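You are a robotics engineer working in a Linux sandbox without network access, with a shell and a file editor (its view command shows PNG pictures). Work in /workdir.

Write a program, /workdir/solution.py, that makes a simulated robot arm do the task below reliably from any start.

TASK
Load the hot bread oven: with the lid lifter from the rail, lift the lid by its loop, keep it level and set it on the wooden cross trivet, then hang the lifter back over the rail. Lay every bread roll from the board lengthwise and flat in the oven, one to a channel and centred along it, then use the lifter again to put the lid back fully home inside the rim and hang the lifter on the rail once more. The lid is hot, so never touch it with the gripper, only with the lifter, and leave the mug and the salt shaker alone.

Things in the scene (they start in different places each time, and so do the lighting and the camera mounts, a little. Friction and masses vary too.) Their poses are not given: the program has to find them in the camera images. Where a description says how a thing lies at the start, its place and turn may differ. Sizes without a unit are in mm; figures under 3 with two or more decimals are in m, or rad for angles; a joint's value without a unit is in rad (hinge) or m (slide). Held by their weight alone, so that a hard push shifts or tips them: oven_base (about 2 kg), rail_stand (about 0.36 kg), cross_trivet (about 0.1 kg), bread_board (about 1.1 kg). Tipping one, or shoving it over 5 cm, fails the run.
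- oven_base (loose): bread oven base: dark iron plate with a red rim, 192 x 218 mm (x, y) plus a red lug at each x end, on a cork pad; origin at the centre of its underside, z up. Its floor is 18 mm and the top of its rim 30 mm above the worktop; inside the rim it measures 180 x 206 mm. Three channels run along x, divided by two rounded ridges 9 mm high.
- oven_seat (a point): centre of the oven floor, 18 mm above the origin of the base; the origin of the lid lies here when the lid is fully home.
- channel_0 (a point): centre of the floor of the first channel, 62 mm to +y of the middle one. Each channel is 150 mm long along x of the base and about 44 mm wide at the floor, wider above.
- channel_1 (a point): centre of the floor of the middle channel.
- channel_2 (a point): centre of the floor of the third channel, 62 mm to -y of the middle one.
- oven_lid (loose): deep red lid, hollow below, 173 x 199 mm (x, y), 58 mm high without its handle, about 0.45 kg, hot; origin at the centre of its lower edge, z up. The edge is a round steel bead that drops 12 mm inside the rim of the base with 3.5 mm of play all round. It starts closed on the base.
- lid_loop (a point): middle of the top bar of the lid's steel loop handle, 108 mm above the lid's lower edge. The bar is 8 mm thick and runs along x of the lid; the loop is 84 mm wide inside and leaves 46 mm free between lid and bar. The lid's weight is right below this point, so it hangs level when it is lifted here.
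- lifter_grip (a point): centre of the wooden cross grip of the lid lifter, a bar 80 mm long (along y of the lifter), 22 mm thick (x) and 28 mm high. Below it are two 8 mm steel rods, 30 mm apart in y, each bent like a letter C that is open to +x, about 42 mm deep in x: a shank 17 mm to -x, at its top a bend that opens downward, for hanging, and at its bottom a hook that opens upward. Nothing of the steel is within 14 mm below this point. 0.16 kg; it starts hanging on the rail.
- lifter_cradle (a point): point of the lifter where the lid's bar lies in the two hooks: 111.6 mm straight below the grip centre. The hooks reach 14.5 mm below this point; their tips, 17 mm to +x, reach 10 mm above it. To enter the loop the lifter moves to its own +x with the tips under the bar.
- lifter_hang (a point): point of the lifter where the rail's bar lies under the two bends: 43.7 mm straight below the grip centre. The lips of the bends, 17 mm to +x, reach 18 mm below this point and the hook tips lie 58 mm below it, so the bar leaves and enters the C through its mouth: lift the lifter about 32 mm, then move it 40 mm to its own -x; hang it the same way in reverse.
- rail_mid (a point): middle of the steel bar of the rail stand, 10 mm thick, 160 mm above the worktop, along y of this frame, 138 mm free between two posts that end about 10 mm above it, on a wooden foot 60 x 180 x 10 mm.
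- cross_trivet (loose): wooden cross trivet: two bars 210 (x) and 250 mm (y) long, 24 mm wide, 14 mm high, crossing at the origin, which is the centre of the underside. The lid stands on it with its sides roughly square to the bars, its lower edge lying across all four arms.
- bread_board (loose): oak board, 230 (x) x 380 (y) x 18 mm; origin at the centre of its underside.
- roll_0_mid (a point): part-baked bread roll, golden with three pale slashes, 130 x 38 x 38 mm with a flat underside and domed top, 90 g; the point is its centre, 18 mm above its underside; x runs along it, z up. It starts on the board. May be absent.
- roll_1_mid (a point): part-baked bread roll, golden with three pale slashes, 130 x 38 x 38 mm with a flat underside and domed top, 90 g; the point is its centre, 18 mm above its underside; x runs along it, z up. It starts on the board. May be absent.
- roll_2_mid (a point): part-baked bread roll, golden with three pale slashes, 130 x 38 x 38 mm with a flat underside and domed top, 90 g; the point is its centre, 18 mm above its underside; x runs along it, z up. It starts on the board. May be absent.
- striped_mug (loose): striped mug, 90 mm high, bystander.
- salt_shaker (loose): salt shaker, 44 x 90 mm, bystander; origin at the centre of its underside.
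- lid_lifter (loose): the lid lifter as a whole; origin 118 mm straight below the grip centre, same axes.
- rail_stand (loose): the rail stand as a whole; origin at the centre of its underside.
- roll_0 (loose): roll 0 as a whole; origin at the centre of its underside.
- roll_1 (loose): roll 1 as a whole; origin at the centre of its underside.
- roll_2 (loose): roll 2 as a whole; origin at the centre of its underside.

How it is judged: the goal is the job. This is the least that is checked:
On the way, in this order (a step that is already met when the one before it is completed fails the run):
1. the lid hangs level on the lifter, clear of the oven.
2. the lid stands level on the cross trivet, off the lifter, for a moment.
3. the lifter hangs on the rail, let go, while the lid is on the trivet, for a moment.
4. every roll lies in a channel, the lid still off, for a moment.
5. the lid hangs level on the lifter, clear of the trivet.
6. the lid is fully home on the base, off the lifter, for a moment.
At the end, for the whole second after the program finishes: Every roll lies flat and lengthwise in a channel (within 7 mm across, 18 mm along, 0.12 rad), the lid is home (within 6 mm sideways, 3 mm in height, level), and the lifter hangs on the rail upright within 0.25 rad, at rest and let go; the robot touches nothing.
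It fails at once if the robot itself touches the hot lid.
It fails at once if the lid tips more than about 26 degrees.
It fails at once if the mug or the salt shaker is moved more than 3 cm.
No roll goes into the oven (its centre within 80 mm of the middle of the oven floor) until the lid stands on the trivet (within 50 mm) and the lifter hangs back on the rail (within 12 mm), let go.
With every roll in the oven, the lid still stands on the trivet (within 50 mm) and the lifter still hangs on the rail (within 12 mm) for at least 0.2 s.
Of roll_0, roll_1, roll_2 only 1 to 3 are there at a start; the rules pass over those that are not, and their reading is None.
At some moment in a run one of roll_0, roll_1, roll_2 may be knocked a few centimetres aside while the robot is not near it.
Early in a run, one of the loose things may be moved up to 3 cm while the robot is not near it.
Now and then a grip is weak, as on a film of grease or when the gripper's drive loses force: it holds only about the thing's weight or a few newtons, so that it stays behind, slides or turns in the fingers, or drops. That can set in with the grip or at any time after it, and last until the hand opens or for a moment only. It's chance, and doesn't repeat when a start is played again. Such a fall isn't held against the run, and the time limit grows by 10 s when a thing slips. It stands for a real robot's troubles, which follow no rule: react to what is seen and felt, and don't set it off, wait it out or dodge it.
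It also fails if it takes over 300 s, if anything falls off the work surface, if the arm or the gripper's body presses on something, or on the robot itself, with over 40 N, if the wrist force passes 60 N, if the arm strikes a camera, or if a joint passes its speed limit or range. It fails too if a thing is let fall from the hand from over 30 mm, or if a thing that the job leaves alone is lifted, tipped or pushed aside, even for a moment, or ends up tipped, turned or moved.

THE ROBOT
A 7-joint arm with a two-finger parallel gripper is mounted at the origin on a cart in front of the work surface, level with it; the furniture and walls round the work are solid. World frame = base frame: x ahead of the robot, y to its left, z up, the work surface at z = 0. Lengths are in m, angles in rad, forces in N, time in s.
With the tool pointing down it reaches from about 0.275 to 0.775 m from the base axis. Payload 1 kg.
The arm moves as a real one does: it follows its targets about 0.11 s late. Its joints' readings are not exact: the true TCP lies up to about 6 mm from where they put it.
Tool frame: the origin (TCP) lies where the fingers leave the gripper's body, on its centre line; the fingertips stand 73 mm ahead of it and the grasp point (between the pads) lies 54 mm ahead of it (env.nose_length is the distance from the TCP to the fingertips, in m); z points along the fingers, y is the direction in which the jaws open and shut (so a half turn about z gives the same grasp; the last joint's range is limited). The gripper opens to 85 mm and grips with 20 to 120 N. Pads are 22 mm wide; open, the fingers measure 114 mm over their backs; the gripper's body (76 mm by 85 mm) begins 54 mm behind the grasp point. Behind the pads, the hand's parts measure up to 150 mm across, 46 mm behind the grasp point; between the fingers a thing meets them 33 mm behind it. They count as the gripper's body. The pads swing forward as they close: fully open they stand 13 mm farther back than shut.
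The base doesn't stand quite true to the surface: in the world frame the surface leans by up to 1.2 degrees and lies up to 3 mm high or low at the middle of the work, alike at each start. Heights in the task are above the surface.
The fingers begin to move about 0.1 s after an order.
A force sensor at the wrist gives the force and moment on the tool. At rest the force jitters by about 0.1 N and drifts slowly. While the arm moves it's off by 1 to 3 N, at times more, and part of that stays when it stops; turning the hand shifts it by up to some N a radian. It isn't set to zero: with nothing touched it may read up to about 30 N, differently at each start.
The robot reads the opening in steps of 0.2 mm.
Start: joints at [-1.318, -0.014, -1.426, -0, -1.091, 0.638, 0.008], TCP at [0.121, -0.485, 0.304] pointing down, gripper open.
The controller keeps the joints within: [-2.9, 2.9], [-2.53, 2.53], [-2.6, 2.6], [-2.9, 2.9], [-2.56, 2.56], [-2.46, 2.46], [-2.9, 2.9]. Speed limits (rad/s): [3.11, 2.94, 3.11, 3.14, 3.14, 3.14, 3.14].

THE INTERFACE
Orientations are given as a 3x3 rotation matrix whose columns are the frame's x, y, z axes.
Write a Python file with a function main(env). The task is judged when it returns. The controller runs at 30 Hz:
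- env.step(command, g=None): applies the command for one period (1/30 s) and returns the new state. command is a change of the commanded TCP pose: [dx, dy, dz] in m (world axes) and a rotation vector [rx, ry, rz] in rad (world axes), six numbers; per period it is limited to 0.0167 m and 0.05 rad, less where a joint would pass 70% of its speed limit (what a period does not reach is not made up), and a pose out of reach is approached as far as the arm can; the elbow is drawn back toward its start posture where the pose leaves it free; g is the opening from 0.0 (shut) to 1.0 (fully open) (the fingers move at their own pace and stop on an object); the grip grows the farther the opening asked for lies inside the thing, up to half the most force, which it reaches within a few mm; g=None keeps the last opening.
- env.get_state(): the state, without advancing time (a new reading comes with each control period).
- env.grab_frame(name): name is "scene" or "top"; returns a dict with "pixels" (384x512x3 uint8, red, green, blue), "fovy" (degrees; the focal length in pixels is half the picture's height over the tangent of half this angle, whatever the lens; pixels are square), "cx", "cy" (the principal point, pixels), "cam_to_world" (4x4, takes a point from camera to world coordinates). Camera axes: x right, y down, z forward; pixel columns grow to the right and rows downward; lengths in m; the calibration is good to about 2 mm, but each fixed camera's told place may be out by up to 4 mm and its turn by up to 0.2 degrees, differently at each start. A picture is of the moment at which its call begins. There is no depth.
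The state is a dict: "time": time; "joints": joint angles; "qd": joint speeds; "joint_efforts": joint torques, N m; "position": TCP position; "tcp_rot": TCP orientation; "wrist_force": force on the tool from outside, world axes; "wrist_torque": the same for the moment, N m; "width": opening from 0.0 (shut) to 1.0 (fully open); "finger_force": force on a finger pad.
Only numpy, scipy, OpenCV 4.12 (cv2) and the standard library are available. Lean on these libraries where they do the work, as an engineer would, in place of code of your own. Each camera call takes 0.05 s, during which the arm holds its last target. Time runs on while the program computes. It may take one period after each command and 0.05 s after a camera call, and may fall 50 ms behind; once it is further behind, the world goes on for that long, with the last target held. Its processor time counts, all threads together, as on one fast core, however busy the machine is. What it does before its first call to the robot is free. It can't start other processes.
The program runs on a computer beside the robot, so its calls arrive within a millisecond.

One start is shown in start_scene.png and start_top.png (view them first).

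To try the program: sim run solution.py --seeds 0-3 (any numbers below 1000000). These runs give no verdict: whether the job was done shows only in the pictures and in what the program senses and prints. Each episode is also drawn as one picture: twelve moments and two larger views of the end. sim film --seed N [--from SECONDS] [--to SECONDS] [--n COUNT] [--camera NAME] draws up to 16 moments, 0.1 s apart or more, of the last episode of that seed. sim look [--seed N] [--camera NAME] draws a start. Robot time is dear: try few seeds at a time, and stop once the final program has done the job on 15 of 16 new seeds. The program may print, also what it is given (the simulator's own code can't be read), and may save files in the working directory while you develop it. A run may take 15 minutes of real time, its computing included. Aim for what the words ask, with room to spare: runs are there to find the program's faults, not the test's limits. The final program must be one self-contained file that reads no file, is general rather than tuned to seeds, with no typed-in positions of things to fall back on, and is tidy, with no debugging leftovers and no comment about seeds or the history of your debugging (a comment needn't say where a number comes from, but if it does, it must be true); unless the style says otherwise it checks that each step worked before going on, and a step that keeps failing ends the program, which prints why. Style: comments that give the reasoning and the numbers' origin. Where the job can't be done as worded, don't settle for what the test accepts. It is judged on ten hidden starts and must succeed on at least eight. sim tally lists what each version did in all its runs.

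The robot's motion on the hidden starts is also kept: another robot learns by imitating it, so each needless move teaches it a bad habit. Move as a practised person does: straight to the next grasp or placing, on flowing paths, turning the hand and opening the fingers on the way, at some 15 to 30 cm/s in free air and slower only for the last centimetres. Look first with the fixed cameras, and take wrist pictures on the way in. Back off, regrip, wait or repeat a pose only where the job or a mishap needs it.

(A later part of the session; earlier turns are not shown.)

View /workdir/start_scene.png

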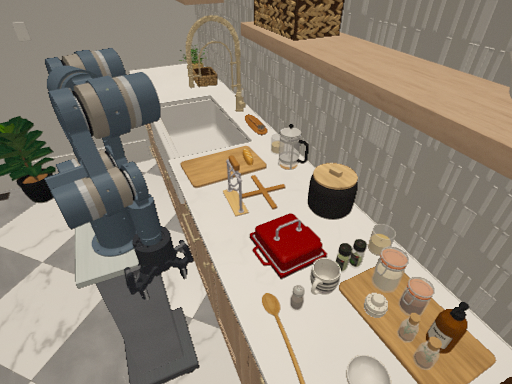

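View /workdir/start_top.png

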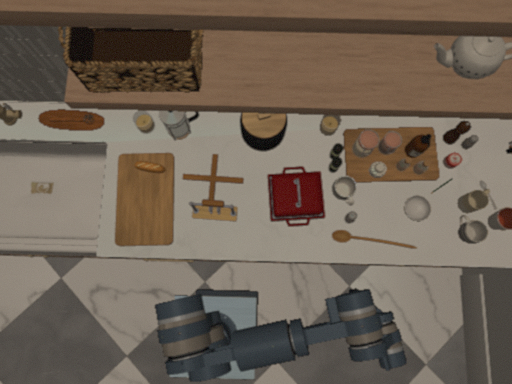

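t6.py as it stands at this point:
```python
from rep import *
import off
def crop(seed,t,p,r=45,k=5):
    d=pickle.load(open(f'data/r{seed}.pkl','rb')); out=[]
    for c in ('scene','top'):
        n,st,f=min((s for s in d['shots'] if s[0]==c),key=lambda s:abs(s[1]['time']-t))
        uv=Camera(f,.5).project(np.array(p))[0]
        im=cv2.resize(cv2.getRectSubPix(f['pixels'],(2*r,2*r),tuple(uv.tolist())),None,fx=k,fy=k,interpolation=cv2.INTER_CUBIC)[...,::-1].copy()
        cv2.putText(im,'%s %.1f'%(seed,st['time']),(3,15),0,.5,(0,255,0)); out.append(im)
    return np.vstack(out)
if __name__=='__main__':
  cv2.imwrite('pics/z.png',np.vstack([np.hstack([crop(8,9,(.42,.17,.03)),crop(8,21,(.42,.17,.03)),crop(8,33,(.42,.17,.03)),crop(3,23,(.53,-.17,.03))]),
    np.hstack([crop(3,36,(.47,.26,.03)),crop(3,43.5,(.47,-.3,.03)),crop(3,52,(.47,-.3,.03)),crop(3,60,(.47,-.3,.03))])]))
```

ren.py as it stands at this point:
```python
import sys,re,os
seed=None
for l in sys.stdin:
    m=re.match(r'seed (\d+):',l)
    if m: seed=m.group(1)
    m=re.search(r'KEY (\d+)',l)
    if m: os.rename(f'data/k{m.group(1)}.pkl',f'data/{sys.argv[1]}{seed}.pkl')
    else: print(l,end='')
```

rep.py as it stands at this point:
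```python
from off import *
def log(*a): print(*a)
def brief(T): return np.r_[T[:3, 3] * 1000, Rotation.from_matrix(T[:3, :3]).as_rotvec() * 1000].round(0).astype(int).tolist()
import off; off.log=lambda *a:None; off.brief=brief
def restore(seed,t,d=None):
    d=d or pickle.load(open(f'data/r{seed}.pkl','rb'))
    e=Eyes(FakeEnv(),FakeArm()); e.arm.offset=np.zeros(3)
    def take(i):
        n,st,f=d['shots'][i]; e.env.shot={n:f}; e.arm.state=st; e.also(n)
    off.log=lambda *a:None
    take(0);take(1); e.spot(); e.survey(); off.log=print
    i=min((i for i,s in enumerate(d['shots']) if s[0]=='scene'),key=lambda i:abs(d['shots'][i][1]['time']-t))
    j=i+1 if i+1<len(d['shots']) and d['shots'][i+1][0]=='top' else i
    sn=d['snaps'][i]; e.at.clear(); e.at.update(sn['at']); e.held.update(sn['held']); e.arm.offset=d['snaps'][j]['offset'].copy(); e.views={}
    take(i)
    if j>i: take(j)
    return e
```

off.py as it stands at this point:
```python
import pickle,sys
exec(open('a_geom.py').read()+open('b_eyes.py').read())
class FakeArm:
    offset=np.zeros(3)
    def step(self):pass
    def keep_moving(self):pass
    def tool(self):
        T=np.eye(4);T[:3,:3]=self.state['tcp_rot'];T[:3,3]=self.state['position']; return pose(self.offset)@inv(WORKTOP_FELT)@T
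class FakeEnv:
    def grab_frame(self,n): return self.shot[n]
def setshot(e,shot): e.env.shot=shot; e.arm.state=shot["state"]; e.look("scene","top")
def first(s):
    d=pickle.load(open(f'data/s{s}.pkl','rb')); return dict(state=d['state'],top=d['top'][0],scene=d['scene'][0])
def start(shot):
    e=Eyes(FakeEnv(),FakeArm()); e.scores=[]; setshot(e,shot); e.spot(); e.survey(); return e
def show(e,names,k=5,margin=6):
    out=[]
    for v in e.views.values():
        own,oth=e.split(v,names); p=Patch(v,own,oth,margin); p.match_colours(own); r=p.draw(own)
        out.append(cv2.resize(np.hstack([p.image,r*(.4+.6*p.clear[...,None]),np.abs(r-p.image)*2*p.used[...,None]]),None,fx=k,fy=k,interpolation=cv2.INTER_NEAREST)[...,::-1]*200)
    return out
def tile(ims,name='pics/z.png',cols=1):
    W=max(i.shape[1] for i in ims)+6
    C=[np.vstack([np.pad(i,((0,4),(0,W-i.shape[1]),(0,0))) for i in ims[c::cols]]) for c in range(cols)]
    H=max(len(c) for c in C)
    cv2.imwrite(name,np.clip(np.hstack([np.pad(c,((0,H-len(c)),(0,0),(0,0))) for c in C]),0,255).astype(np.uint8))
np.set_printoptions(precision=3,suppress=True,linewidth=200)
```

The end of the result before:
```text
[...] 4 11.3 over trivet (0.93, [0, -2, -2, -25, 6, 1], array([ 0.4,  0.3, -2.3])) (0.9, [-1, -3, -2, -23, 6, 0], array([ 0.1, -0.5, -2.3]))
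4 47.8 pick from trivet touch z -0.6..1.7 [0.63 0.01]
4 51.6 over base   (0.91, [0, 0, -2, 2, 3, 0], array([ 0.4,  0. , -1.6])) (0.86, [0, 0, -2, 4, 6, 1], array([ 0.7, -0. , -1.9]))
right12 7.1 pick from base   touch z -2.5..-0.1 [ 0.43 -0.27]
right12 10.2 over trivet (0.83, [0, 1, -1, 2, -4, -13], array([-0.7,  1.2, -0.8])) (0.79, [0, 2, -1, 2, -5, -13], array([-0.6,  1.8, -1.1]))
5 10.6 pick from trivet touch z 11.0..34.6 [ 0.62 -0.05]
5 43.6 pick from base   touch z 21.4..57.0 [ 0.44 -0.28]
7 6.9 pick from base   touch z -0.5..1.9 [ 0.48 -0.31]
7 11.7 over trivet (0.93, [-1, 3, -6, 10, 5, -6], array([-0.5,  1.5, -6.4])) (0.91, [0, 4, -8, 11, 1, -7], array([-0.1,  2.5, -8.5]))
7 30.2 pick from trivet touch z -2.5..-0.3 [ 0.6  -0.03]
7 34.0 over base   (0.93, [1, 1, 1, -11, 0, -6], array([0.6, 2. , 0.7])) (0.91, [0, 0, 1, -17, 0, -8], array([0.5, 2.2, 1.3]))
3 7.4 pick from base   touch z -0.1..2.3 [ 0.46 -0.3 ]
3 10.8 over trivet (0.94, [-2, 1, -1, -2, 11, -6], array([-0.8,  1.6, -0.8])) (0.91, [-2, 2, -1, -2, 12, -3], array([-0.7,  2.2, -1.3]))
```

```bash
cd /workdir; export OMP_NUM_THREADS=1; python3 - <<'E'
from t6 import *
cv2.imwrite('pics/z.png',np.hstack([crop('101',13.3,(.493,-.243,.02),r=55,k=8),crop('lid100',14.2,(.483,.326,.02),r=55,k=8)]))
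def tool(st,offset):
    T=np.eye(4);T[:3,:3]=st['tcp_rot'];T[:3,3]=st['position']; return pose(offset)@inv(WORKTOP_FELT)@T
d=pickle.load(open('data/rlid100.pkl','rb')); i=[k for k,s in enumerate(d['shots']) if s[1]['time']>48.4][1]; N=d['snaps'][i]
for l in d['log']:
    if 47.9<l['time']<49.8: print('%.2f'%l['time'],brief(inv(N['at']['base'])@tool(l,N['offset'])@N['held']['lid']),l['wrist_force'].round(1),np.round(l['wrist_torque'],2))
E
cat > exp1.py <<'E'

_ci=Job.close_in
def _ci2(self,goal):
    if 'lid' not in self.held: return _ci(self,goal)
    self.arm.run()
    for k in range(12): self.eyes.look('scene','top')
    raise Failure('experiment over')
Job.close_in=_ci2
E
cat solution.py exp1.py rec.py > dev.py; sim run dev.py --seeds 100 | python3 ren.py x; python3 - <<'E'
from rep import *
d=pickle.load(open('data/x100.pkl','rb'))
for n,st,f in d['shots'][-24::2]:
    e=restore(0,st['time'],d); h=e.held['lid']
    sc=e.refine(['lid'],(.01,.01,.01,.1,.1,.05),pivot=pose(LOOP_Z*UP),blurs=(1,.6,.5)); sl=inv(h)@e.held['lid']
    print('%.2f'%st['time'],round(float(sc),2),brief(sl),((apply(sl,LOOP_Z*UP)-LOOP_Z*UP)*1e3).round(1))
E
```

View /workdir/pics/z.png

```text
47.93 [30, -13, 75, 0, 0, 22] [ 8.4 -5.5 -8.3] [0.07 0.16 0.09]
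47.97 [26, -12, 75, -1, 0, 19] [ 8.1 -5.3 -8.1] [0.07 0.19 0.07]
48.00 [23, -10, 75, -1, 0, 17] [ 8.1 -5.9 -8.5] [0.07 0.19 0.07]
48.03 [20, -9, 75, -1, 0, 15] [ 8.2 -5.2 -8.2] [0.06 0.18 0.09]
48.07 [17, -7, 74, -1, 0, 13] [ 8.4 -5.3 -8.1] [0.06 0.15 0.08]
48.10 [14, -6, 75, -1, 0, 11] [ 8.6 -5.4 -7.7] [0.05 0.16 0.07]
48.13 [12, -5, 75, -1, -1, 9] [ 8.5 -5.5 -8.5] [0.04 0.18 0.09]
48.17 [9, -5, 75, -1, -1, 7] [ 8.  -5.7 -8.4] [0.04 0.2  0.08]
48.20 [8, -4, 75, -1, -1, 6] [ 8.4 -5.4 -8.3] [0.03 0.2  0.07]
48.23 [6, -3, 75, 0, -1, 4] [ 8.2 -5.3 -8.5] [0.03 0.2  0.08]
48.27 [5, -3, 75, 0, -1, 3] [ 7.7 -5.2 -8.6] [0.03 0.17 0.08]
48.30 [4, -2, 75, 0, -1, 3] [ 8.  -5.2 -8.4] [0.03 0.18 0.08]
48.33 [3, -1, 75, 0, -2, 2] [ 8.2 -5.7 -7.8] [0.03 0.18 0.07]
48.37 [2, -1, 74, 1, -2, 1] [ 8.2 -5.3 -7.5] [0.04 0.17 0.08]
48.40 [2, -1, 74, 1, -2, 1] [ 8.5 -5.3 -7.6] [0.03 0.16 0.08]
48.43 [2, 0, 73, 1, -3, 0] [ 8.3 -5.8 -7.4] [0.04 0.12 0.08]
48.47 [2, 0, 71, 2, -3, 0] [ 8.4 -5.5 -7.6] [0.05 0.11 0.07]
48.55 [1, -1, 65, -1, -1, -1] [ 8.7 -5.5 -8.5] [0.07 0.08 0.09]
48.58 [0, -2, 63, -2, 0, -1] [ 7.9 -5.8 -9.2] [0.01 0.15 0.07]
48.67 [-1, -3, 58, -4, 2, -1] [ 8.2 -5.9 -8.7] [0.03 0.14 0.09]
48.70 [-1, -3, 57, -4, 2, -1] [ 8.2 -5.8 -8.3] [-0.01  0.1   0.09]
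48.73 [-1, -3, 55, -4, 2, -1] [ 8.  -6.4 -8.6] [-0.04  0.16  0.06]
48.77 [0, -3, 54, -3, 1, -1] [ 8.  -6.  -8.1] [0.01 0.18 0.08]
48.80 [0, -2, 53, -2, 0, -1] [ 8.5 -5.5 -8.2] [0.02 0.16 0.07]
48.83 [0, -2, 51, -1, -1, -1] [ 9.1 -5.7 -8.1] [0.   0.08 0.09]
48.87 [1, -2, 49, -1, -1, -1] [ 8.8 -6.1 -8.3] [-0.    0.04  0.07]
48.90 [1, -2, 47, -1, -1, -1] [ 8.2 -6.2 -8.3] [0.01 0.1  0.08]
48.93 [1, -2, 45, -1, -1, 0] [ 8.8 -6.1 -8.2] [0.02 0.17 0.08]
48.97 [0, -2, 43, -1, -1, 0] [ 8.8 -6.  -8.4] [0.01 0.18 0.07]
49.00 [1, -2, 41, -1, -1, 0] [ 8.6 -5.5 -8.6] [0.01 0.14 0.09]
49.03 [1, -1, 40, -1, -2, 1] [ 8.3 -5.3 -8.7] [0.02 0.13 0.08]
49.07 [1, -1, 38, 0, -2, 2] [ 8.6 -5.1 -8.2] [0.03 0.12 0.07]
49.10 [1, 0, 37, 1, -3, 2] [ 8.4 -5.3 -8. ] [0.02 0.12 0.07]
49.13 [1, 0, 36, 1, -4, 3] [ 8.5 -4.8 -8.2] [0.03 0.14 0.08]
49.17 [1, 1, 35, 2, -4, 4] [ 8.6 -5.4 -8. ] [0.01 0.14 0.08]
49.20 [1, 1, 33, 3, -5, 5] [ 8.6 -5.3 -8.2] [0.04 0.14 0.08]
49.23 [1, 2, 32, 3, -6, 6] [ 8.6 -5.7 -8.4] [0.03 0.13 0.08]
49.27 [2, 2, 30, 4, -6, 6] [ 8.8 -5.2 -7.3] [0.17 0.   0.1 ]
49.30 [2, 3, 29, 4, -6, 7] [ 8.2 -6.  -4.8] [-0.09  0.08  0.07]
49.33 [2, 3, 27, 4, -6, 7] [ 8.5 -5.5 -4.3] [-0.01  0.03  0.08]
49.37 [2, 3, 25, 4, -6, 7] [ 8.1 -5.6 -4.5] [-0.02  0.03  0.06]
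49.40 [2, 3, 23, 4, -6, 6] [ 8.7 -5.8 -4.1] [-0.03  0.04  0.08]
49.43 [2, 2, 20, 3, -5, 6] [ 8.4 -5.7 -4.6] [-0.02  0.04  0.08]
49.47 [2, 2, 18, 3, -5, 6] [ 8.4 -5.3 -3.9] [-0.02  0.04  0.07]
49.50 [1, 2, 15, 3, -5, 6] [ 8.7 -5.  -3.8] [-0.01  0.03  0.07]
49.53 [1, 2, 12, 2, -4, 5] [ 8.4 -5.1 -3.4] [-0.02  0.06  0.07]
49.57 [1, 2, 9, 2, -4, 5] [ 7.6 -5.  -3.6] [-0.02  0.02  0.06]
49.60 [0, 1, 5, 1, -3, 5] [ 7.5 -5.5 -4.2] [-0.01  0.02  0.08]
49.63 [0, 1, 2, 0, -3, 5] [ 8.1 -5.3 -4.5] [0.02 0.06 0.08]
49.67 [-1, -1, -1, -1, -2, 5] [ 7.7 -4.5 -4.4] [0.05 0.04 0.08]
49.70 [-1, -2, -5, -3, 0, 4] [ 8.2 -5.4 -4.8] [0.04 0.04 0.09]
49.73 [-1, -4, -7, -4, 1, 3] [ 4.7 -5.9 22.9] [-0.15 -0.26  0.04]
49.77 [0, -5, -8, -2, -1, 3] [ 3.5 -2.3 36. ] [0.38 0.22 0.11]
seed 100: ran (14.35 s)
  peaks (forces smoothed over 0.04 s; joint_speed as a share of its limit): {'wrist_N': 5.48, 'joint_speed': 0.56}
  printed:
    Stopped: experiment over.
seed 100 drawn, picture: /workdir/pics/film_96_100.png
1 run
11.08 0.89 [0, -4, -1, -29, 12, 0] [ 1.  -1.1 -1. ]
11.25 0.89 [0, -5, -1, -34, 14, 1] [ 1.  -1.1 -1. ]
11.42 0.88 [0, -4, -1, -28, 11, -2] [ 0.9 -0.6 -1.2]
11.58 0.89 [-1, -4, 0, -20, 9, -2] [ 0.3 -1.7 -0.4]
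11.75 0.88 [-1, -5, -1, -32, 11, 0] [ 0.4 -1.4 -0.7]
11.92 0.88 [0, -4, -1, -31, 10, -2] [ 0.6 -0.7 -1.4]
12.08 0.88 [-1, -4, -1, -26, 13, -2] [ 0.7 -1.1 -0.8]
12.25 0.88 [-1, -4, -1, -28, 11, 1] [ 0.3 -1.4 -0.8]
12.42 0.89 [-1, -4, -1, -30, 13, 0] [ 0.7 -1.  -1.2]
12.58 0.89 [-1, -4, -1, -30, 13, -1] [ 0.9 -0.9 -1.1]
12.75 0.89 [-1, -4, -1, -30, 10, -2] [ 0.6 -1.  -1. ]
12.92 0.88 [-1, -4, -1, -29, 12, -1] [ 0.7 -1.2 -0.8]
```

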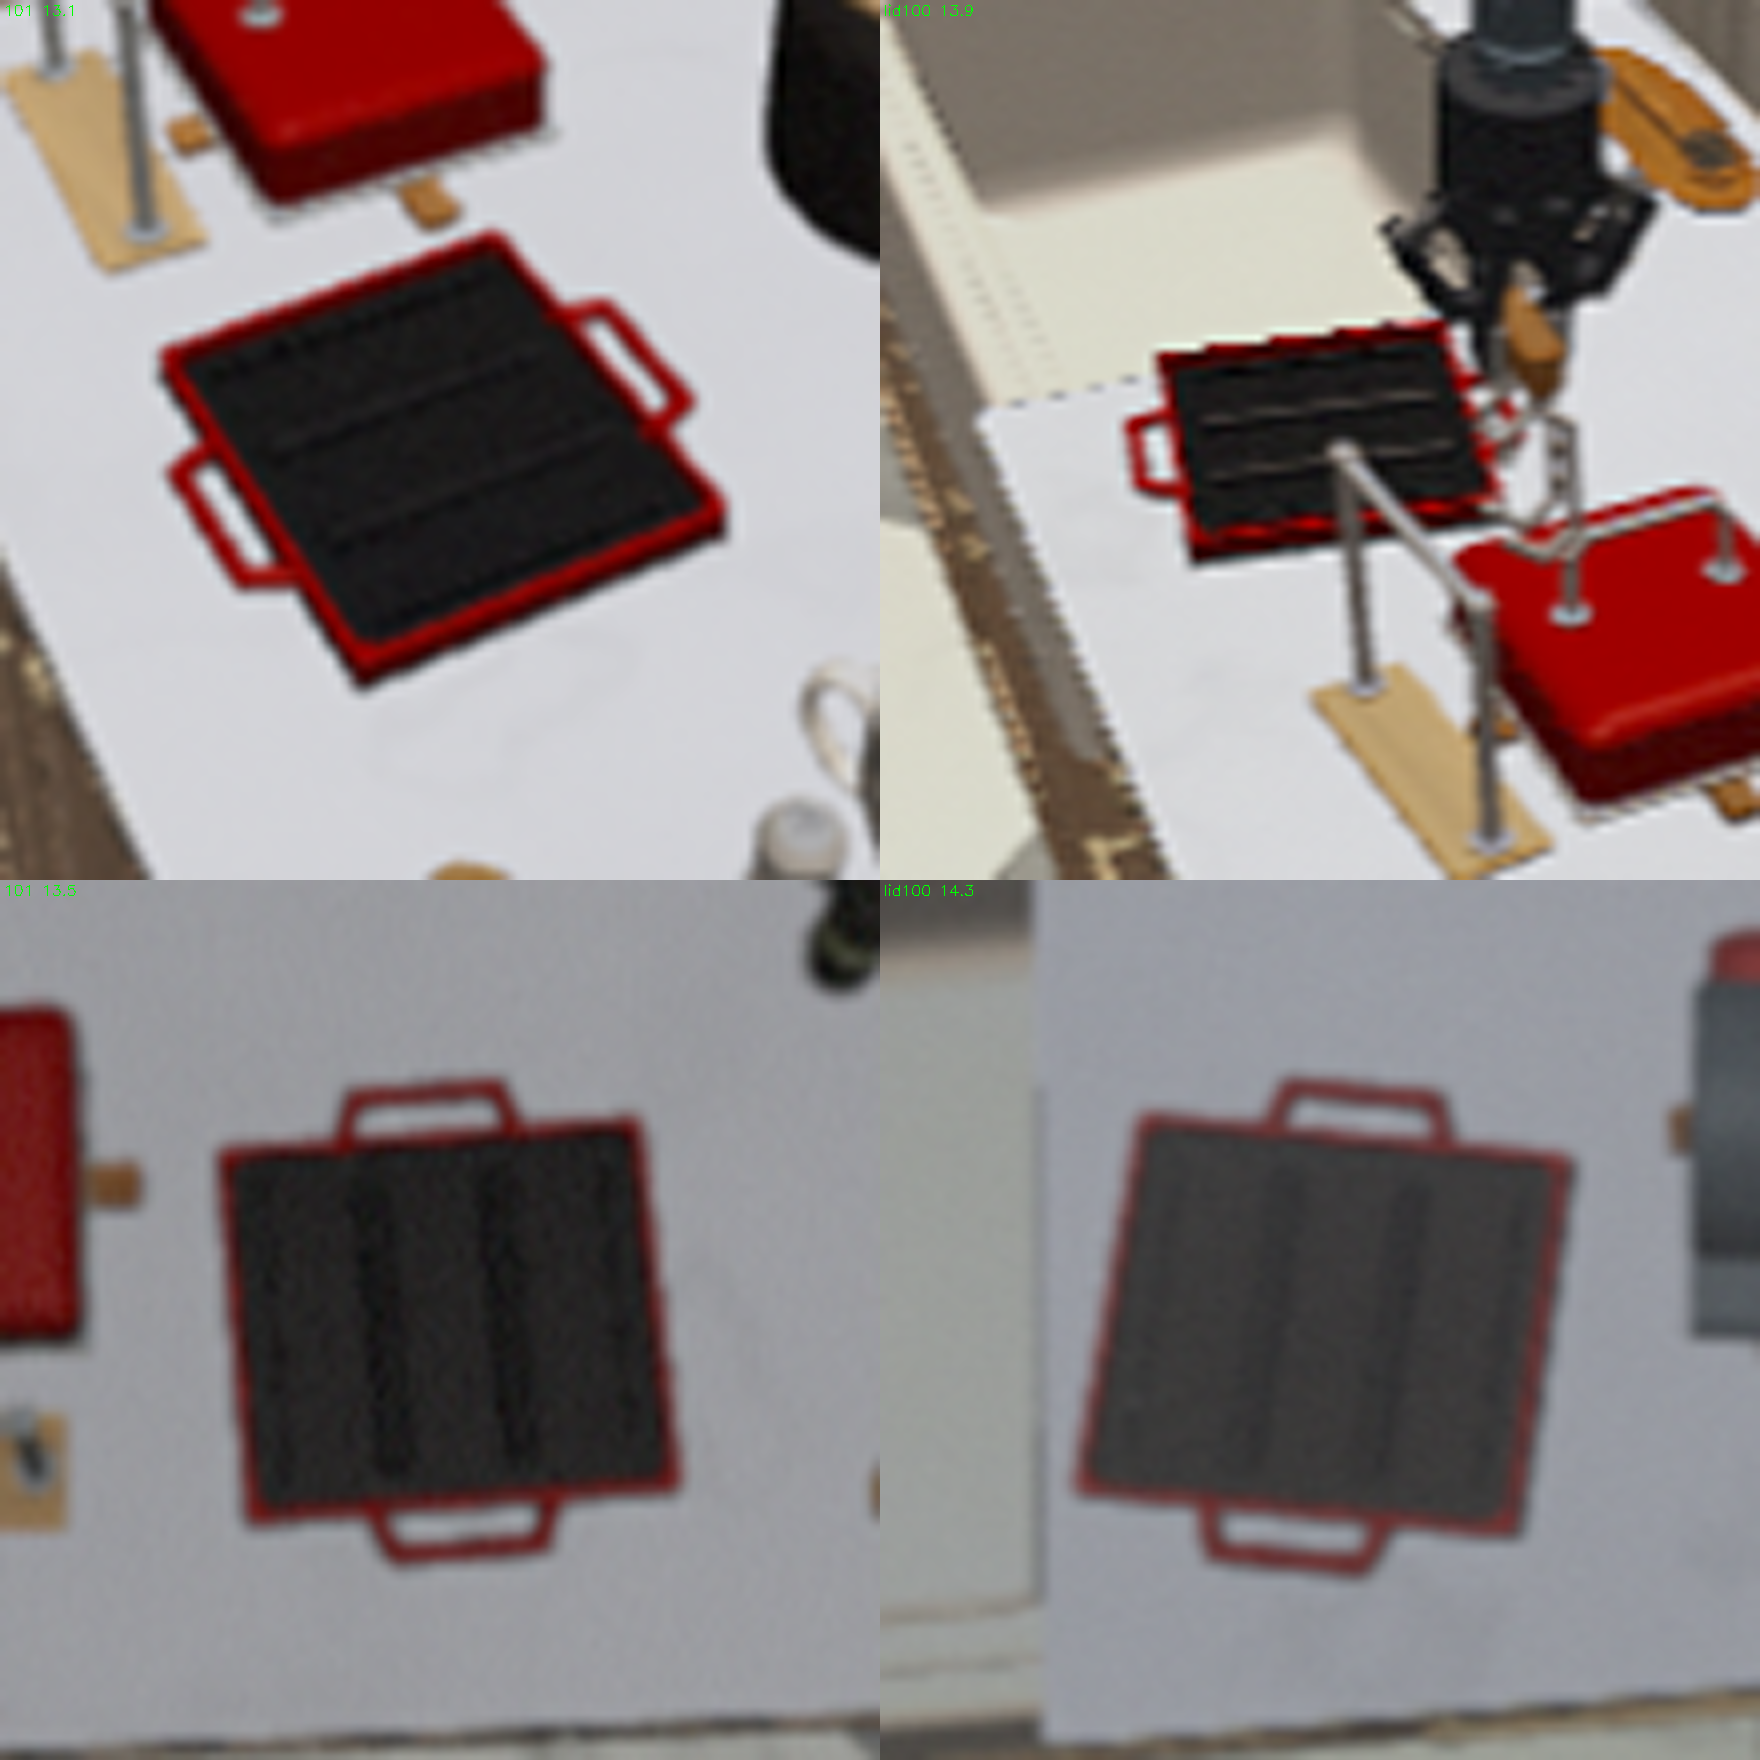

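```bash
cd /workdir; export OMP_NUM_THREADS=1; cat > t10.py <<'E'
from rep import *
import off,sys
def tool(st,offset):
    T=np.eye(4);T[:3,:3]=st['tcp_rot'];T[:3,3]=st['position']; return pose(offset)@inv(WORKTOP_FELT)@T
off.print=lambda *a:None
for s in sys.argv[1:]:
    d=pickle.load(open(f'data/r{s}.pkl','rb')); S=d['shots']; N=d['snaps']; L=d['log']; t=np.array([l['time'] for l in L])
    for i,(n,st,f) in enumerate(S[:-1]):
        t0=st['time']
        if n=='top' and 'lid' in N[i]['held'] and 'lid' not in N[i+1]['held']:
            on='base' if norm(tool(st,0*UP)[:2,3]-N[i]['at']['base'][:2,3])<.08 else 'trivet'
            k=np.flatnonzero((t>t0)&(t<t0+1.4)); F=np.array([L[j]['wrist_force'][2] for j in k]); f0=np.median(F[:10])
            z=np.array([(tool(L[j],N[i]['offset'])@N[i]['held']['lid'])[2,3] for j in k])-(SEAT_Z if on=='base' else TRIVET_Z)
            j=np.argmax(F>f0+2.5); print(s,'%.1f set on %-6s unload z %.1f..%.1f'%(t0,on,z[j-1]*1e3,z[j]*1e3),(F[j-6:j+16]-f0).round(0).astype(int))
    for t0 in [S[-1][1]['time']]+([53.5] if s=='lid100' else []):
        e=restore(s,t0,d)
        if 'lid' in e.at and norm(e.at['lid'][:2,3]-e.at['base'][:2,3])<.03:
            seat=above(e.at['base'],SEAT_Z)
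            for v in (list(e.views.values()),[e.views['top']]):
                e.at['lid']=seat; sc=e.refine(['lid'],(.01,.01,.01,.1,.1,.05),blurs=(1,.6,.5),views=v); print('   final',len(v),round(float(sc),2),brief(inv(seat)@e.at['lid']))
    e=restore(s,2.8,d); seat=above(e.at['base'],SEAT_Z); sc=e.refine(['lid'],(.01,.01,.01,.1,.1,.05),blurs=(1,.6,.5)); print('   start',round(float(sc),2),brief(inv(seat)@e.at['lid']))
E
python3 t10.py lid100 101 right1 4 7 5 side
```

```text
lid100 11.3 set on trivet unload z 1.8..-0.3 [0 0 0 0 0 0 5 4 4 4 4 4 4 3 3 3 3 4 3 3 4 4]
lid100 48.6 set on base   unload z 12.4..10.8 [ 0  0  0  0  0  1  3  4  4  4  4  4  4  5  5  4  4  4  4 31 44 12]
lid100 63.8 set on trivet unload z 2.8..0.8 [0 0 0 0 0 0 3 4 5 4 4 4 4 3 3 3 3 3 4 3 3 3]
lid100 81.1 set on base   unload z 11.2..9.8 [ 0  0  0  0  0  1  4  4  4  4  4  4  4  4  4  3  3  4  4  3 48 15]
   final 2 0.82 [1, -8, 10, -25, -5, 9]
   final 1 0.94 [2, -5, 1, -22, -15, 4]
   final 2 0.82 [1, -7, 10, -24, -5, 5]
   final 1 0.94 [2, -5, -1, -30, -10, 1]
   start 0.84 [1, 2, -1, 12, -2, 3]
101 10.5 set on trivet unload z 2.6..1.0 [0 0 0 0 0 0 3 4 5 4 4 4 4 4 5 4 4 4 4 4 4 4]
101 57.0 set on base   unload z 1.1..-1.2 [1 2 2 0 1 2 4 4 4 4 4 4 4 4 3 2 2 3 3 4 4 4]
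   final 2 0.9 [0, -1, 1, -5, -2, 15]
   final 1 0.88 [1, -1, -6, 6, 15, 13]
   start 0.9 [0, 0, 2, -7, 1, 0]
right1 10.8 set on trivet unload z 2.2..0.6 [ 0  0  0 -1 -1  0  3  5  4  4  5  4  4  4  3  3  4  4  4  4  4  4]
right1 57.7 set on base   unload z 10.4..8.3 [0 0 0 1 0 2 3 2 5 5 5 5 5 5 5 4 4 4 3 3 3 4]
   final 2 0.88 [0, 0, -1, 5, 5, -9]
   final 1 0.92 [1, 0, -5, 1, 2, -9]
   start 0.89 [1, 0, 0, -5, -1, -4]
4 11.4 set on trivet unload z 1.8..-0.3 [0 1 0 1 1 1 4 5 5 4 4 4 4 4 4 3 3 4 4 4 4 4]
4 51.8 set on base   unload z 6.6..4.8 [ 0 -1  0  1  1  2  4  4  4  4  3  4  3  3  4  3  2  2  3  3  4  4]
   final 2 0.86 [0, 1, -1, 1, 0, 7]
   final 1 0.9 [0, 1, -6, -6, 15, 5]
   start 0.86 [0, 0, -1, -9, 1, -2]
7 11.8 set on trivet unload z 7.1..5.9 [0 0 0 0 0 1 6 5 5 6 6 5 4 5 4 5 4 4 4 5 5 6]
7 34.1 set on base   unload z 6.6..4.4 [0 1 1 2 1 1 4 4 5 5 5 6 5 5 4 5 4 4 4 4 4 5]
   final 2 0.9 [-1, 0, 1, -4, -2, -6]
   final 1 0.86 [1, -2, -6, -14, -3, -3]
   start 0.9 [0, 0, 1, -3, -5, 1]
5 10.7 set on trivet unload z 2.1..-0.1 [0 0 0 0 0 0 4 5 5 4 5 4 4 4 4 4 3 4 4 5 5 4]
5 43.8 set on base   unload z 6.6..4.6 [0 0 0 1 1 2 4 2 4 5 5 4 4 4 4 4 4 3 3 3 3 4]
   final 2 0.88 [0, -1, 1, -6, -3, -10]
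   final 1 0.87 [0, -1, -5, 2, -1, -5]
   start 0.88 [1, 0, 1, -7, -3, -1]
side 10.9 set on trivet unload z 2.0..-0.2 [0 1 1 1 0 1 6 6 6 6 5 5 4 4 4 4 5 6 5 5 5 5]
side 74.1 set on base   unload z 12.3..10.2 [0 0 0 0 0 0 3 1 0 1 5 5 5 6 5 5 5 5 5 4 4 5]
   final 2 0.87 [0, -2, 1, -8, 0, 11]
   final 1 0.83 [0, 0, -6, 24, 7, 12]
   start 0.89 [0, 0, 2, -10, 1, -3]
```

```bash
cd /workdir; export OMP_NUM_THREADS=1; cat > t11.py <<'E'
from rep import *
import off,sys,time
bm=off.best_match
def bm2(plan,kind,where):
    r=bm(plan,kind,where); L.append(kind[:2]+'%.2f'%r[0]); return r
off.best_match=bm2
rf=Eyes.refine
def rf2(self,names,*a,**k):
    r=rf(self,names,*a,**k)
    if names[0] in ROLLS+('lifter',) and not k.get('learn'): L.append('(%.2f)'%r)
    elif names[0] not in ROLLS: M.append(round(float(r)*100))
    return r
Eyes.refine=rf2
ls=off.least_squares
def ls2(f,x,**k):
    r=ls(f,x,**k); L.append('res%.1f'%np.abs(r.fun[:8]).max()); return r
off.least_squares=ls2
ims=[]
for s in list(range(56))+[100,101,102,103]:
    L=[];M=[]; e=start(first(s)); print(s,*L,M,sum(n in e.at for n in ROLLS))
    v=e.views['top']; uv=v.cam.project(e.at['board'][:3,3])[0]
    im=cv2.resize(cv2.getRectSubPix(first(s)['top']['pixels'],(80,110),tuple(uv.tolist())),None,fx=2,fy=2)[...,::-1].copy()
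    cv2.putText(im,'%d: %d'%(s,sum(n in e.at for n in ROLLS)),(2,16),0,.6,(255,0,0),2); ims.append(im)
cv2.imwrite('pics/z.png',np.vstack([np.hstack(ims[i:i+12]) for i in range(0,60,12)]))
E
python3 t11.py
```

View /workdir/pics/z.png

```text
0 ba0.77 bo0.97 tr0.75 ra0.62 (0.65) res1.3 ro0.67 (0.86) ro0.66 (0.87) ro0.64 (0.85) [81, 89, 93, 93, 89, 89, 91, 88, 84] 3
1 ba0.76 bo0.95 tr0.75 ra0.60 (0.47) res1.5 ro0.87 (0.85) ro0.24 [85, 92, 92, 94, 93, 92, 88, 87, 83] 1
2 ba0.78 bo0.97 tr0.77 ra0.65 (0.45) res1.3 ro0.82 (0.81) ro0.79 (0.82) ro0.24 [76, 90, 92, 91, 92, 88, 83, 76, 80] 2
3 ba0.77 bo0.96 tr0.74 ra0.63 (0.71) res1.7 ro0.70 (0.83) ro0.24 [71, 91, 92, 92, 92, 85, 87, 90, 80] 1
4 ba0.80 bo0.96 tr0.73 ra0.62 (0.70) res1.6 ro0.87 (0.85) ro0.84 (0.82) ro0.82 (0.86) [77, 86, 94, 93, 93, 85, 92, 86, 79] 3
5 ba0.82 bo0.97 tr0.71 ra0.62 (0.59) res1.1 ro0.85 (0.79) ro0.24 [88, 92, 94, 91, 93, 88, 87, 89, 79] 1
6 ba0.74 bo0.96 tr0.78 ra0.60 (0.59) res0.9 ro0.76 (0.86) ro0.76 (0.84) ro0.76 (0.85) [83, 89, 94, 94, 94, 87, 92, 83, 82] 3
7 ba0.82 bo0.96 tr0.68 ra0.67 (0.66) res1.5 ro0.91 (0.81) ro0.23 [82, 92, 94, 92, 93, 86, 92, 93, 84] 1
8 ba0.78 bo0.97 tr0.71 ra0.64 (0.56) res1.3 ro0.91 (0.85) ro0.28 [80, 92, 92, 92, 91, 92, 91, 83, 82] 1
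9 ba0.79 bo0.97 tr0.70 ra0.67 (0.43) res1.1 ro0.90 (0.81) ro0.88 (0.83) ro0.87 (0.85) [80, 86, 95, 91, 94, 78, 84, 91, 78] 3
10 ba0.71 bo0.95 tr0.68 ra0.58 (0.59) res1.0 ro0.73 (0.81) ro0.69 (0.80) ro0.16 [82, 92, 96, 97, 95, 92, 94, 88, 86] 2
11 ba0.77 bo0.97 tr0.68 ra0.59 (0.70) res1.4 ro0.74 (0.81) ro0.24 [76, 92, 91, 93, 90, 90, 87, 88, 82] 1
12 ba0.78 bo0.97 tr0.73 ra0.66 (0.66) res1.6 ro0.85 (0.81) ro0.82 (0.86) ro0.26 [82, 89, 95, 91, 93, 80, 86, 88, 81] 2
13 ba0.75 bo0.97 tr0.72 ra0.67 (0.48) res1.7 ro0.73 (0.84) ro0.16 [81, 94, 96, 96, 94, 87, 88, 91, 83] 1
14 ba0.77 bo0.96 tr0.69 ra0.61 (0.71) res0.8 ro0.80 (0.81) ro0.71 (0.81) ro0.17 [72, 91, 93, 93, 93, 91, 94, 94, 90] 2
15 ba0.73 bo0.95 tr0.68 ra0.56 (0.60) res2.1 ro0.82 (0.83) ro0.18 [82, 93, 95, 95, 94, 88, 90, 79, 80] 1
16 ba0.78 bo0.96 tr0.73 ra0.64 (0.54) res1.5 ro0.87 (0.73) ro0.25 [91, 92, 94, 93, 93, 85, 85, 89, 72] 1
17 ba0.74 bo0.95 tr0.57 ra0.61 (0.53) res0.9 ro0.86 (0.84) ro0.84 (0.86) ro0.84 (0.84) [86, 88, 96, 96, 94, 83, 87, 84, 85] 3
18 ba0.76 bo0.96 tr0.69 ra0.58 (0.55) res1.8 ro0.74 (0.83) ro0.67 (0.81) ro0.21 [82, 91, 94, 93, 93, 89, 92, 95, 86] 2
19 ba0.77 bo0.94 tr0.71 ra0.59 (0.50) res1.8 ro0.84 (0.76) ro0.77 (0.84) ro0.75 (0.81) [80, 88, 95, 93, 95, 77, 86, 90, 82] 3
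20 ba0.74 bo0.96 tr0.74 ra0.56 (0.67) res1.6 ro0.74 (0.76) ro0.24 [93, 93, 93, 86, 90, 89, 86, 91, 84] 1
21 ba0.71 bo0.97 tr0.69 ra0.60 (0.58) res0.9 ro0.86 (0.87) ro0.83 (0.83) ro0.11 [87, 90, 95, 97, 95, 88, 92, 80, 82] 2
22 ba0.78 bo0.97 tr0.81 ra0.63 (0.63) res1.6 ro0.87 (0.86) ro0.26 [85, 92, 95, 92, 93, 86, 90, 94, 85] 1
23 ba0.77 bo0.96 tr0.66 ra0.61 (0.53) res1.1 ro0.77 (0.82) ro0.71 (0.83) ro0.20 [82, 91, 91, 92, 93, 89, 89, 87, 81] 2
24 ba0.79 bo0.98 tr0.73 ra0.66 (0.50) res1.8 ro0.89 (0.79) ro0.13 [89, 92, 94, 87, 91, 83, 92, 89, 77] 1
25 ba0.73 bo0.96 tr0.64 ra0.61 (0.44) res2.1 ro0.81 (0.85) ro0.81 (0.87) ro0.15 [83, 91, 95, 94, 93, 85, 83, 79, 79] 2
26 ba0.77 bo0.96 tr0.68 ra0.63 (0.70) res1.1 ro0.84 (0.75) ro0.80 (0.73) ro0.78 (0.73) [81, 88, 95, 93, 94, 85, 90, 83, 85] 3
27 ba0.79 bo0.97 tr0.70 ra0.63 (0.63) res1.2 ro0.82 (0.78) ro0.24 [76, 93, 95, 94, 93, 88, 86, 91, 80] 1
28 ba0.76 bo0.97 tr0.68 ra0.64 (0.69) res1.5 ro0.81 (0.87) ro0.79 (0.86) ro0.26 [80, 90, 94, 92, 93, 89, 94, 86, 85] 2
29 ba0.77 bo0.96 tr0.76 ra0.61 (0.40) res1.4 ro0.83 (0.84) ro0.24 [84, 93, 92, 92, 93, 88, 86, 90, 83] 1
30 ba0.72 bo0.96 tr0.69 ra0.52 (0.46) res1.2 ro0.77 (0.76) ro0.76 (0.82) ro0.69 (0.78) [91, 88, 94, 95, 93, 85, 86, 78, 83] 3
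31 ba0.78 bo0.95 tr0.68 ra0.69 (0.60) res1.1 ro0.91 (0.80) ro0.87 (0.86) ro0.23 [86, 89, 94, 88, 92, 82, 91, 94, 82] 2
32 ba0.80 bo0.97 tr0.70 ra0.66 (0.48) res2.3 ro0.88 (0.80) ro0.78 (0.77) ro0.23 [83, 89, 93, 92, 87, 84, 79, 90, 72] 2
33 ba0.79 bo0.96 tr0.71 ra0.63 (0.56) res1.3 ro0.81 (0.81) ro0.77 (0.85) ro0.75 (0.79) [83, 88, 94, 95, 92, 86, 88, 95, 86] 3
34 ba0.72 bo0.96 tr0.71 ra0.68 (0.69) res1.3 ro0.82 (0.87) ro0.09 [92, 94, 96, 97, 95, 92, 94, 89, 87] 1
35 ba0.73 bo0.96 tr0.65 ra0.58 (0.50) res2.0 ro0.83 (0.78) ro0.83 (0.81) ro0.81 (0.85) [85, 89, 96, 97, 92, 81, 87, 92, 77] 3
36 ba0.77 bo0.96 tr0.69 ra0.63 (0.54) res1.2 ro0.92 (0.86) ro0.87 (0.87) ro0.22 [88, 90, 96, 95, 95, 85, 88, 85, 82] 2
37 ba0.79 bo0.97 tr0.73 ra0.67 (0.60) res1.9 ro0.86 (0.86) ro0.86 (0.86) ro0.84 (0.86) [79, 87, 95, 94, 91, 85, 90, 95, 86] 3
38 ba0.76 bo0.96 tr0.70 ra0.63 (0.59) res1.8 ro0.89 (0.86) ro0.84 (0.83) ro0.84 (0.83) [83, 87, 94, 95, 91, 79, 87, 81, 75] 3
39 ba0.80 bo0.96 tr0.75 ra0.58 (0.68) res1.3 ro0.90 (0.85) ro0.82 (0.78) ro0.23 [84, 90, 95, 93, 93, 89, 91, 94, 86] 2
40 ba0.75 bo0.96 tr0.70 ra0.64 (0.48) res1.5 ro0.83 (0.79) ro0.14 [91, 93, 95, 96, 95, 78, 81, 81, 77] 1
41 ba0.73 bo0.95 tr0.64 ra0.59 (0.49) res1.6 ro0.64 (0.82) ro0.64 (0.84) ro0.58 (0.84) [89, 89, 94, 94, 94, 84, 86, 72, 77] 3
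42 ba0.75 bo0.96 tr0.67 ra0.60 (0.68) res1.4 ro0.83 (0.84) ro0.81 (0.86) ro0.14 [93, 91, 96, 95, 94, 87, 91, 82, 80] 2
43 ba0.78 bo0.95 tr0.70 ra0.66 (0.59) res1.3 ro0.91 (0.84) ro0.24 [78, 92, 94, 94, 93, 91, 94, 88, 85] 1
44 ba0.77 bo0.97 tr0.67 ra0.67 (0.55) res1.1 ro0.86 (0.87) ro0.83 (0.86) ro0.23 [77, 89, 94, 94, 93, 88, 90, 83, 81] 2
45 ba0.77 bo0.96 tr0.68 ra0.63 (0.37) res1.5 ro0.75 (0.83) ro0.25 [79, 91, 90, 92, 91, 89, 79, 73, 82] 1
46 ba0.76 bo0.96 tr0.76 ra0.69 (0.68) res1.7 ro0.78 (0.80) ro0.13 [78, 93, 93, 93, 93, 92, 94, 86, 86] 1
47 ba0.77 bo0.97 tr0.71 ra0.66 (0.68) res1.3 ro0.83 (0.81) ro0.76 (0.82) ro0.21 [79, 90, 92, 93, 92, 85, 90, 94, 82] 2
48 ba0.78 bo0.96 tr0.78 ra0.63 (0.71) res1.4 ro0.90 (0.86) ro0.87 (0.89) ro0.25 [82, 89, 93, 94, 94, 86, 91, 90, 88] 2
49 ba0.73 bo0.95 tr0.66 ra0.59 (0.54) res0.9 ro0.80 (0.84) ro0.78 (0.86) ro0.77 (0.84) [88, 89, 95, 97, 94, 86, 89, 86, 81] 3
50 ba0.77 bo0.96 tr0.71 ra0.64 (0.62) res1.5 ro0.69 (0.83) ro0.65 (0.79) ro0.64 (0.82) [78, 89, 93, 91, 91, 86, 88, 89, 85] 3
51 ba0.81 bo0.97 tr0.67 ra0.67 (0.52) res1.7 ro0.92 (0.81) ro0.87 (0.82) ro0.25 [90, 89, 93, 92, 93, 84, 89, 93, 88] 2
52 ba0.77 bo0.96 tr0.77 ra0.66 (0.66) res1.3 ro0.66 (0.76) ro0.22 [72, 93, 95, 95, 92, 87, 89, 91, 84] 1
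53 ba0.77 bo0.95 tr0.73 ra0.58 (0.58) res1.3 ro0.70 (0.81) ro0.66 (0.83) ro0.28 [81, 89, 94, 93, 91, 81, 89, 93, 81] 2
54 ba0.71 bo0.96 tr0.68 ra0.62 (0.70) res1.8 ro0.78 (0.73) ro0.75 (0.82) ro0.22 [86, 91, 96, 95, 95, 84, 89, 91, 81] 2
55 ba0.79 bo0.97 tr0.67 ra0.65 (0.62) res1.4 ro0.91 (0.88) ro0.88 (0.87) ro0.85 (0.85) [90, 87, 92, 91, 93, 83, 89, 93, 85] 3
100 ba0.72 bo0.96 tr0.56 ra0.62 (0.41) res1.1 ro0.85 (0.85) ro0.85 (0.83) ro0.82 (0.83) [79, 89, 96, 96, 95, 80, 84, 75, 75] 3
101 ba0.78 bo0.97 tr0.65 ra0.67 (0.59) res1.8 ro0.89 (0.80) ro0.86 (0.80) ro0.77 (0.86) [91, 87, 94, 93, 92, 78, 85, 91, 79] 3
102 ba0.72 bo0.96 tr0.75 ra0.60 (0.59) res1.2 ro0.65 (0.72) ro0.62 (0.80) ro0.20 [89, 91, 94, 97, 92, 84, 84, 88, 81] 2
103 ba0.79 bo0.97 tr0.69 ra0.66 (0.47) res2.1 ro0.88 (0.87) ro0.81 (0.86) ro0.77 (0.87) [83, 86, 92, 93, 91, 82, 87, 74, 74] 3
```

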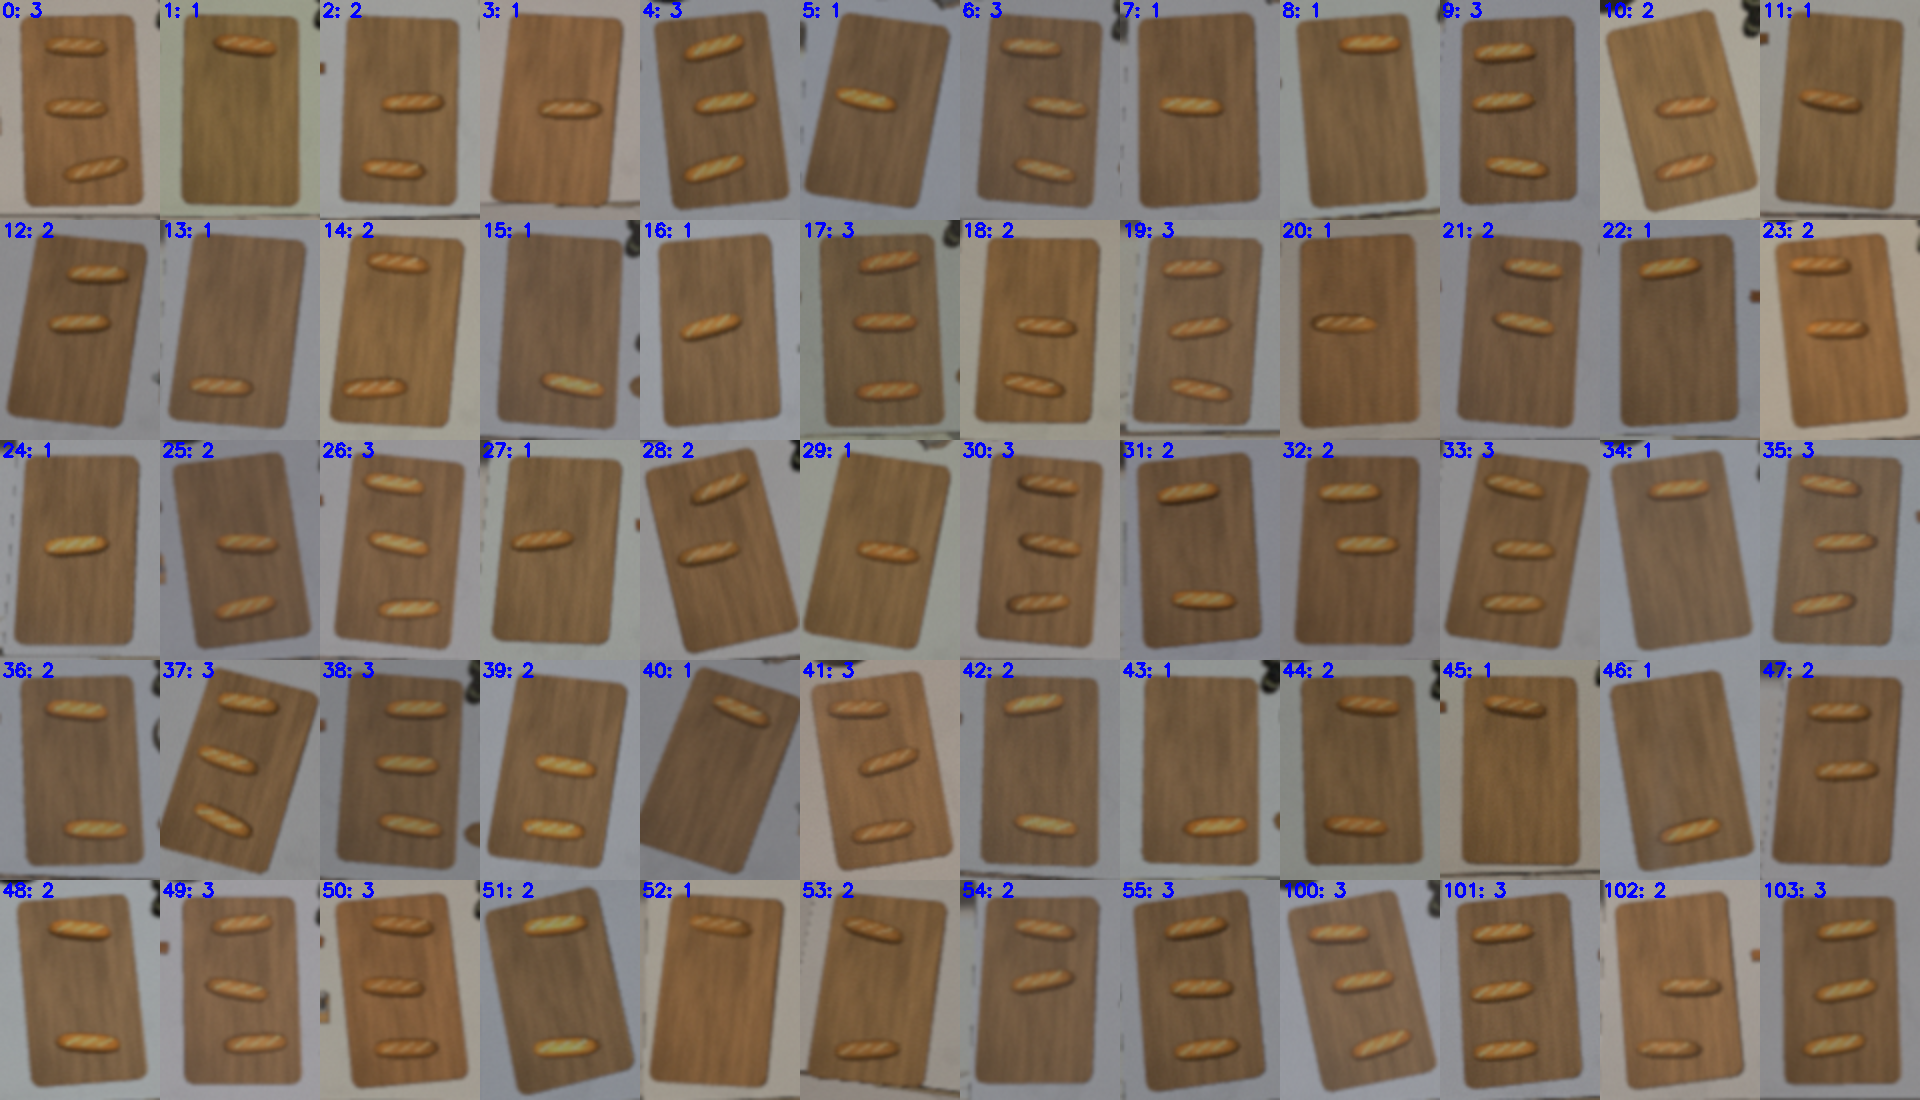

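```bash
cd /workdir; export OMP_NUM_THREADS=1; cat > t12.py <<'E'
from rep import *
import off,sys,time
rf=Eyes.refine
def rf2(self,names,*a,**k):
    b=self.at[names[0]]
    r=rf(self,names,*a,**k)
    if names[0] in ROLLS: L.append('%.2f%s'%(r,'L' if k.get('learn') else str(brief(inv(b)@self.at[names[0]])[:2])))
    return r
Eyes.refine=rf2
rng=np.random.default_rng(0)
for s in (102,11,41,52,50,0,53,20,30,45,26,54):
  for k in range(6 if s==102 else 2):
    L=[]; sh=first(s)
    for c in ('scene','top'): sh[c]=dict(sh[c],pixels=(sh[c]['pixels']+rng.normal(0,1.5,(384,512,3))).round().clip(0,255).astype(np.uint8))
    t=time.process_time(); e=start(sh); print(s,*L,sum(n in e.at for n in ROLLS),'%.2f'%(time.process_time()-t))
E
python3 t12.py
```

```text
102 0.08[20, -23] 0 0.76
102 0.72[-9, 2] 0.72L 0.79[8, 0] 0.80L 2 0.81
102 0.72[9, -1] 0.72L 0.80[8, 0] 0.80L 2 0.79
102 0.72[-9, 2] 0.72L 0.80[8, 0] 0.80L 2 0.80
102 0.18[9, -16] 0 0.72
102 0.72[-9, 2] 0.72L 0.79[8, 0] 0.80L 2 0.88
11 0.80[8, -9] 0.81L 1 1.07
11 0.81[-1, -3] 0.81L 1 1.01
41 0.81[-1, 6] 0.82L 0.84[7, 6] 0.84L 0.84[-4, 3] 0.85L 3 1.39
41 0.81[-1, 6] 0.82L 0.83[7, 6] 0.83L 0.84[-4, 3] 0.85L 3 1.36
52 0.75[10, -1] 0.76L 1 1.04
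52 0.75[10, 0] 0.77L 1 0.74
50 0.82[4, -7] 0.83L 0.79[-6, 2] 0.79L 0.82[3, 3] 0.81L 3 1.41
50 0.83[4, -7] 0.83L 0.79[-6, 2] 0.79L 0.82[3, 3] 0.82L 3 1.08
0 0.86[2, -8] 0.87L 0.87[0, 6] 0.87L 0.85[3, -5] 0.85L 3 1.44
0 0.86[2, -8] 0.86L 0.87[0, 6] 0.87L 0.85[3, -5] 0.85L 3 1.24
53 0.80[5, -4] 0.81L 0.82[-4, 7] 0.83L 2 0.93
53 0.81[4, -4] 0.81L 0.82[-4, 7] 0.83L 2 1.26
20 0.76[-2, -3] 0.76L 1 1.06
20 0.75[-2, -3] 0.76L 1 1.26
30 0.75[4, 4] 0.77L 0.82[0, -3] 0.82L 0.77[6, -7] 0.80L 3 1.52
30 0.81[0, -2] 0.82L 0.77[4, 4] 0.78L 0.79[5, -7] 0.80L 3 1.47
45 0.83[6, -3] 0.83L 1 1.34
45 0.83[6, -3] 0.83L 1 1.00
26 0.75[-6, -4] 0.80L 0.73[-1, -3] 0.76L 0.73[1, 4] 0.75L 3 1.01
26 0.75[1, -3] 0.80L 0.72[-1, -3] 0.75L 0.73[1, 4] 0.76L 3 0.94
54 0.71[-2, 8] 0.71L 0.80[1, -2] 0.81L 2 0.86
54 0.70[-11, 2] 0.71L 0.81[12, -7] 0.81L 2 0.82
```

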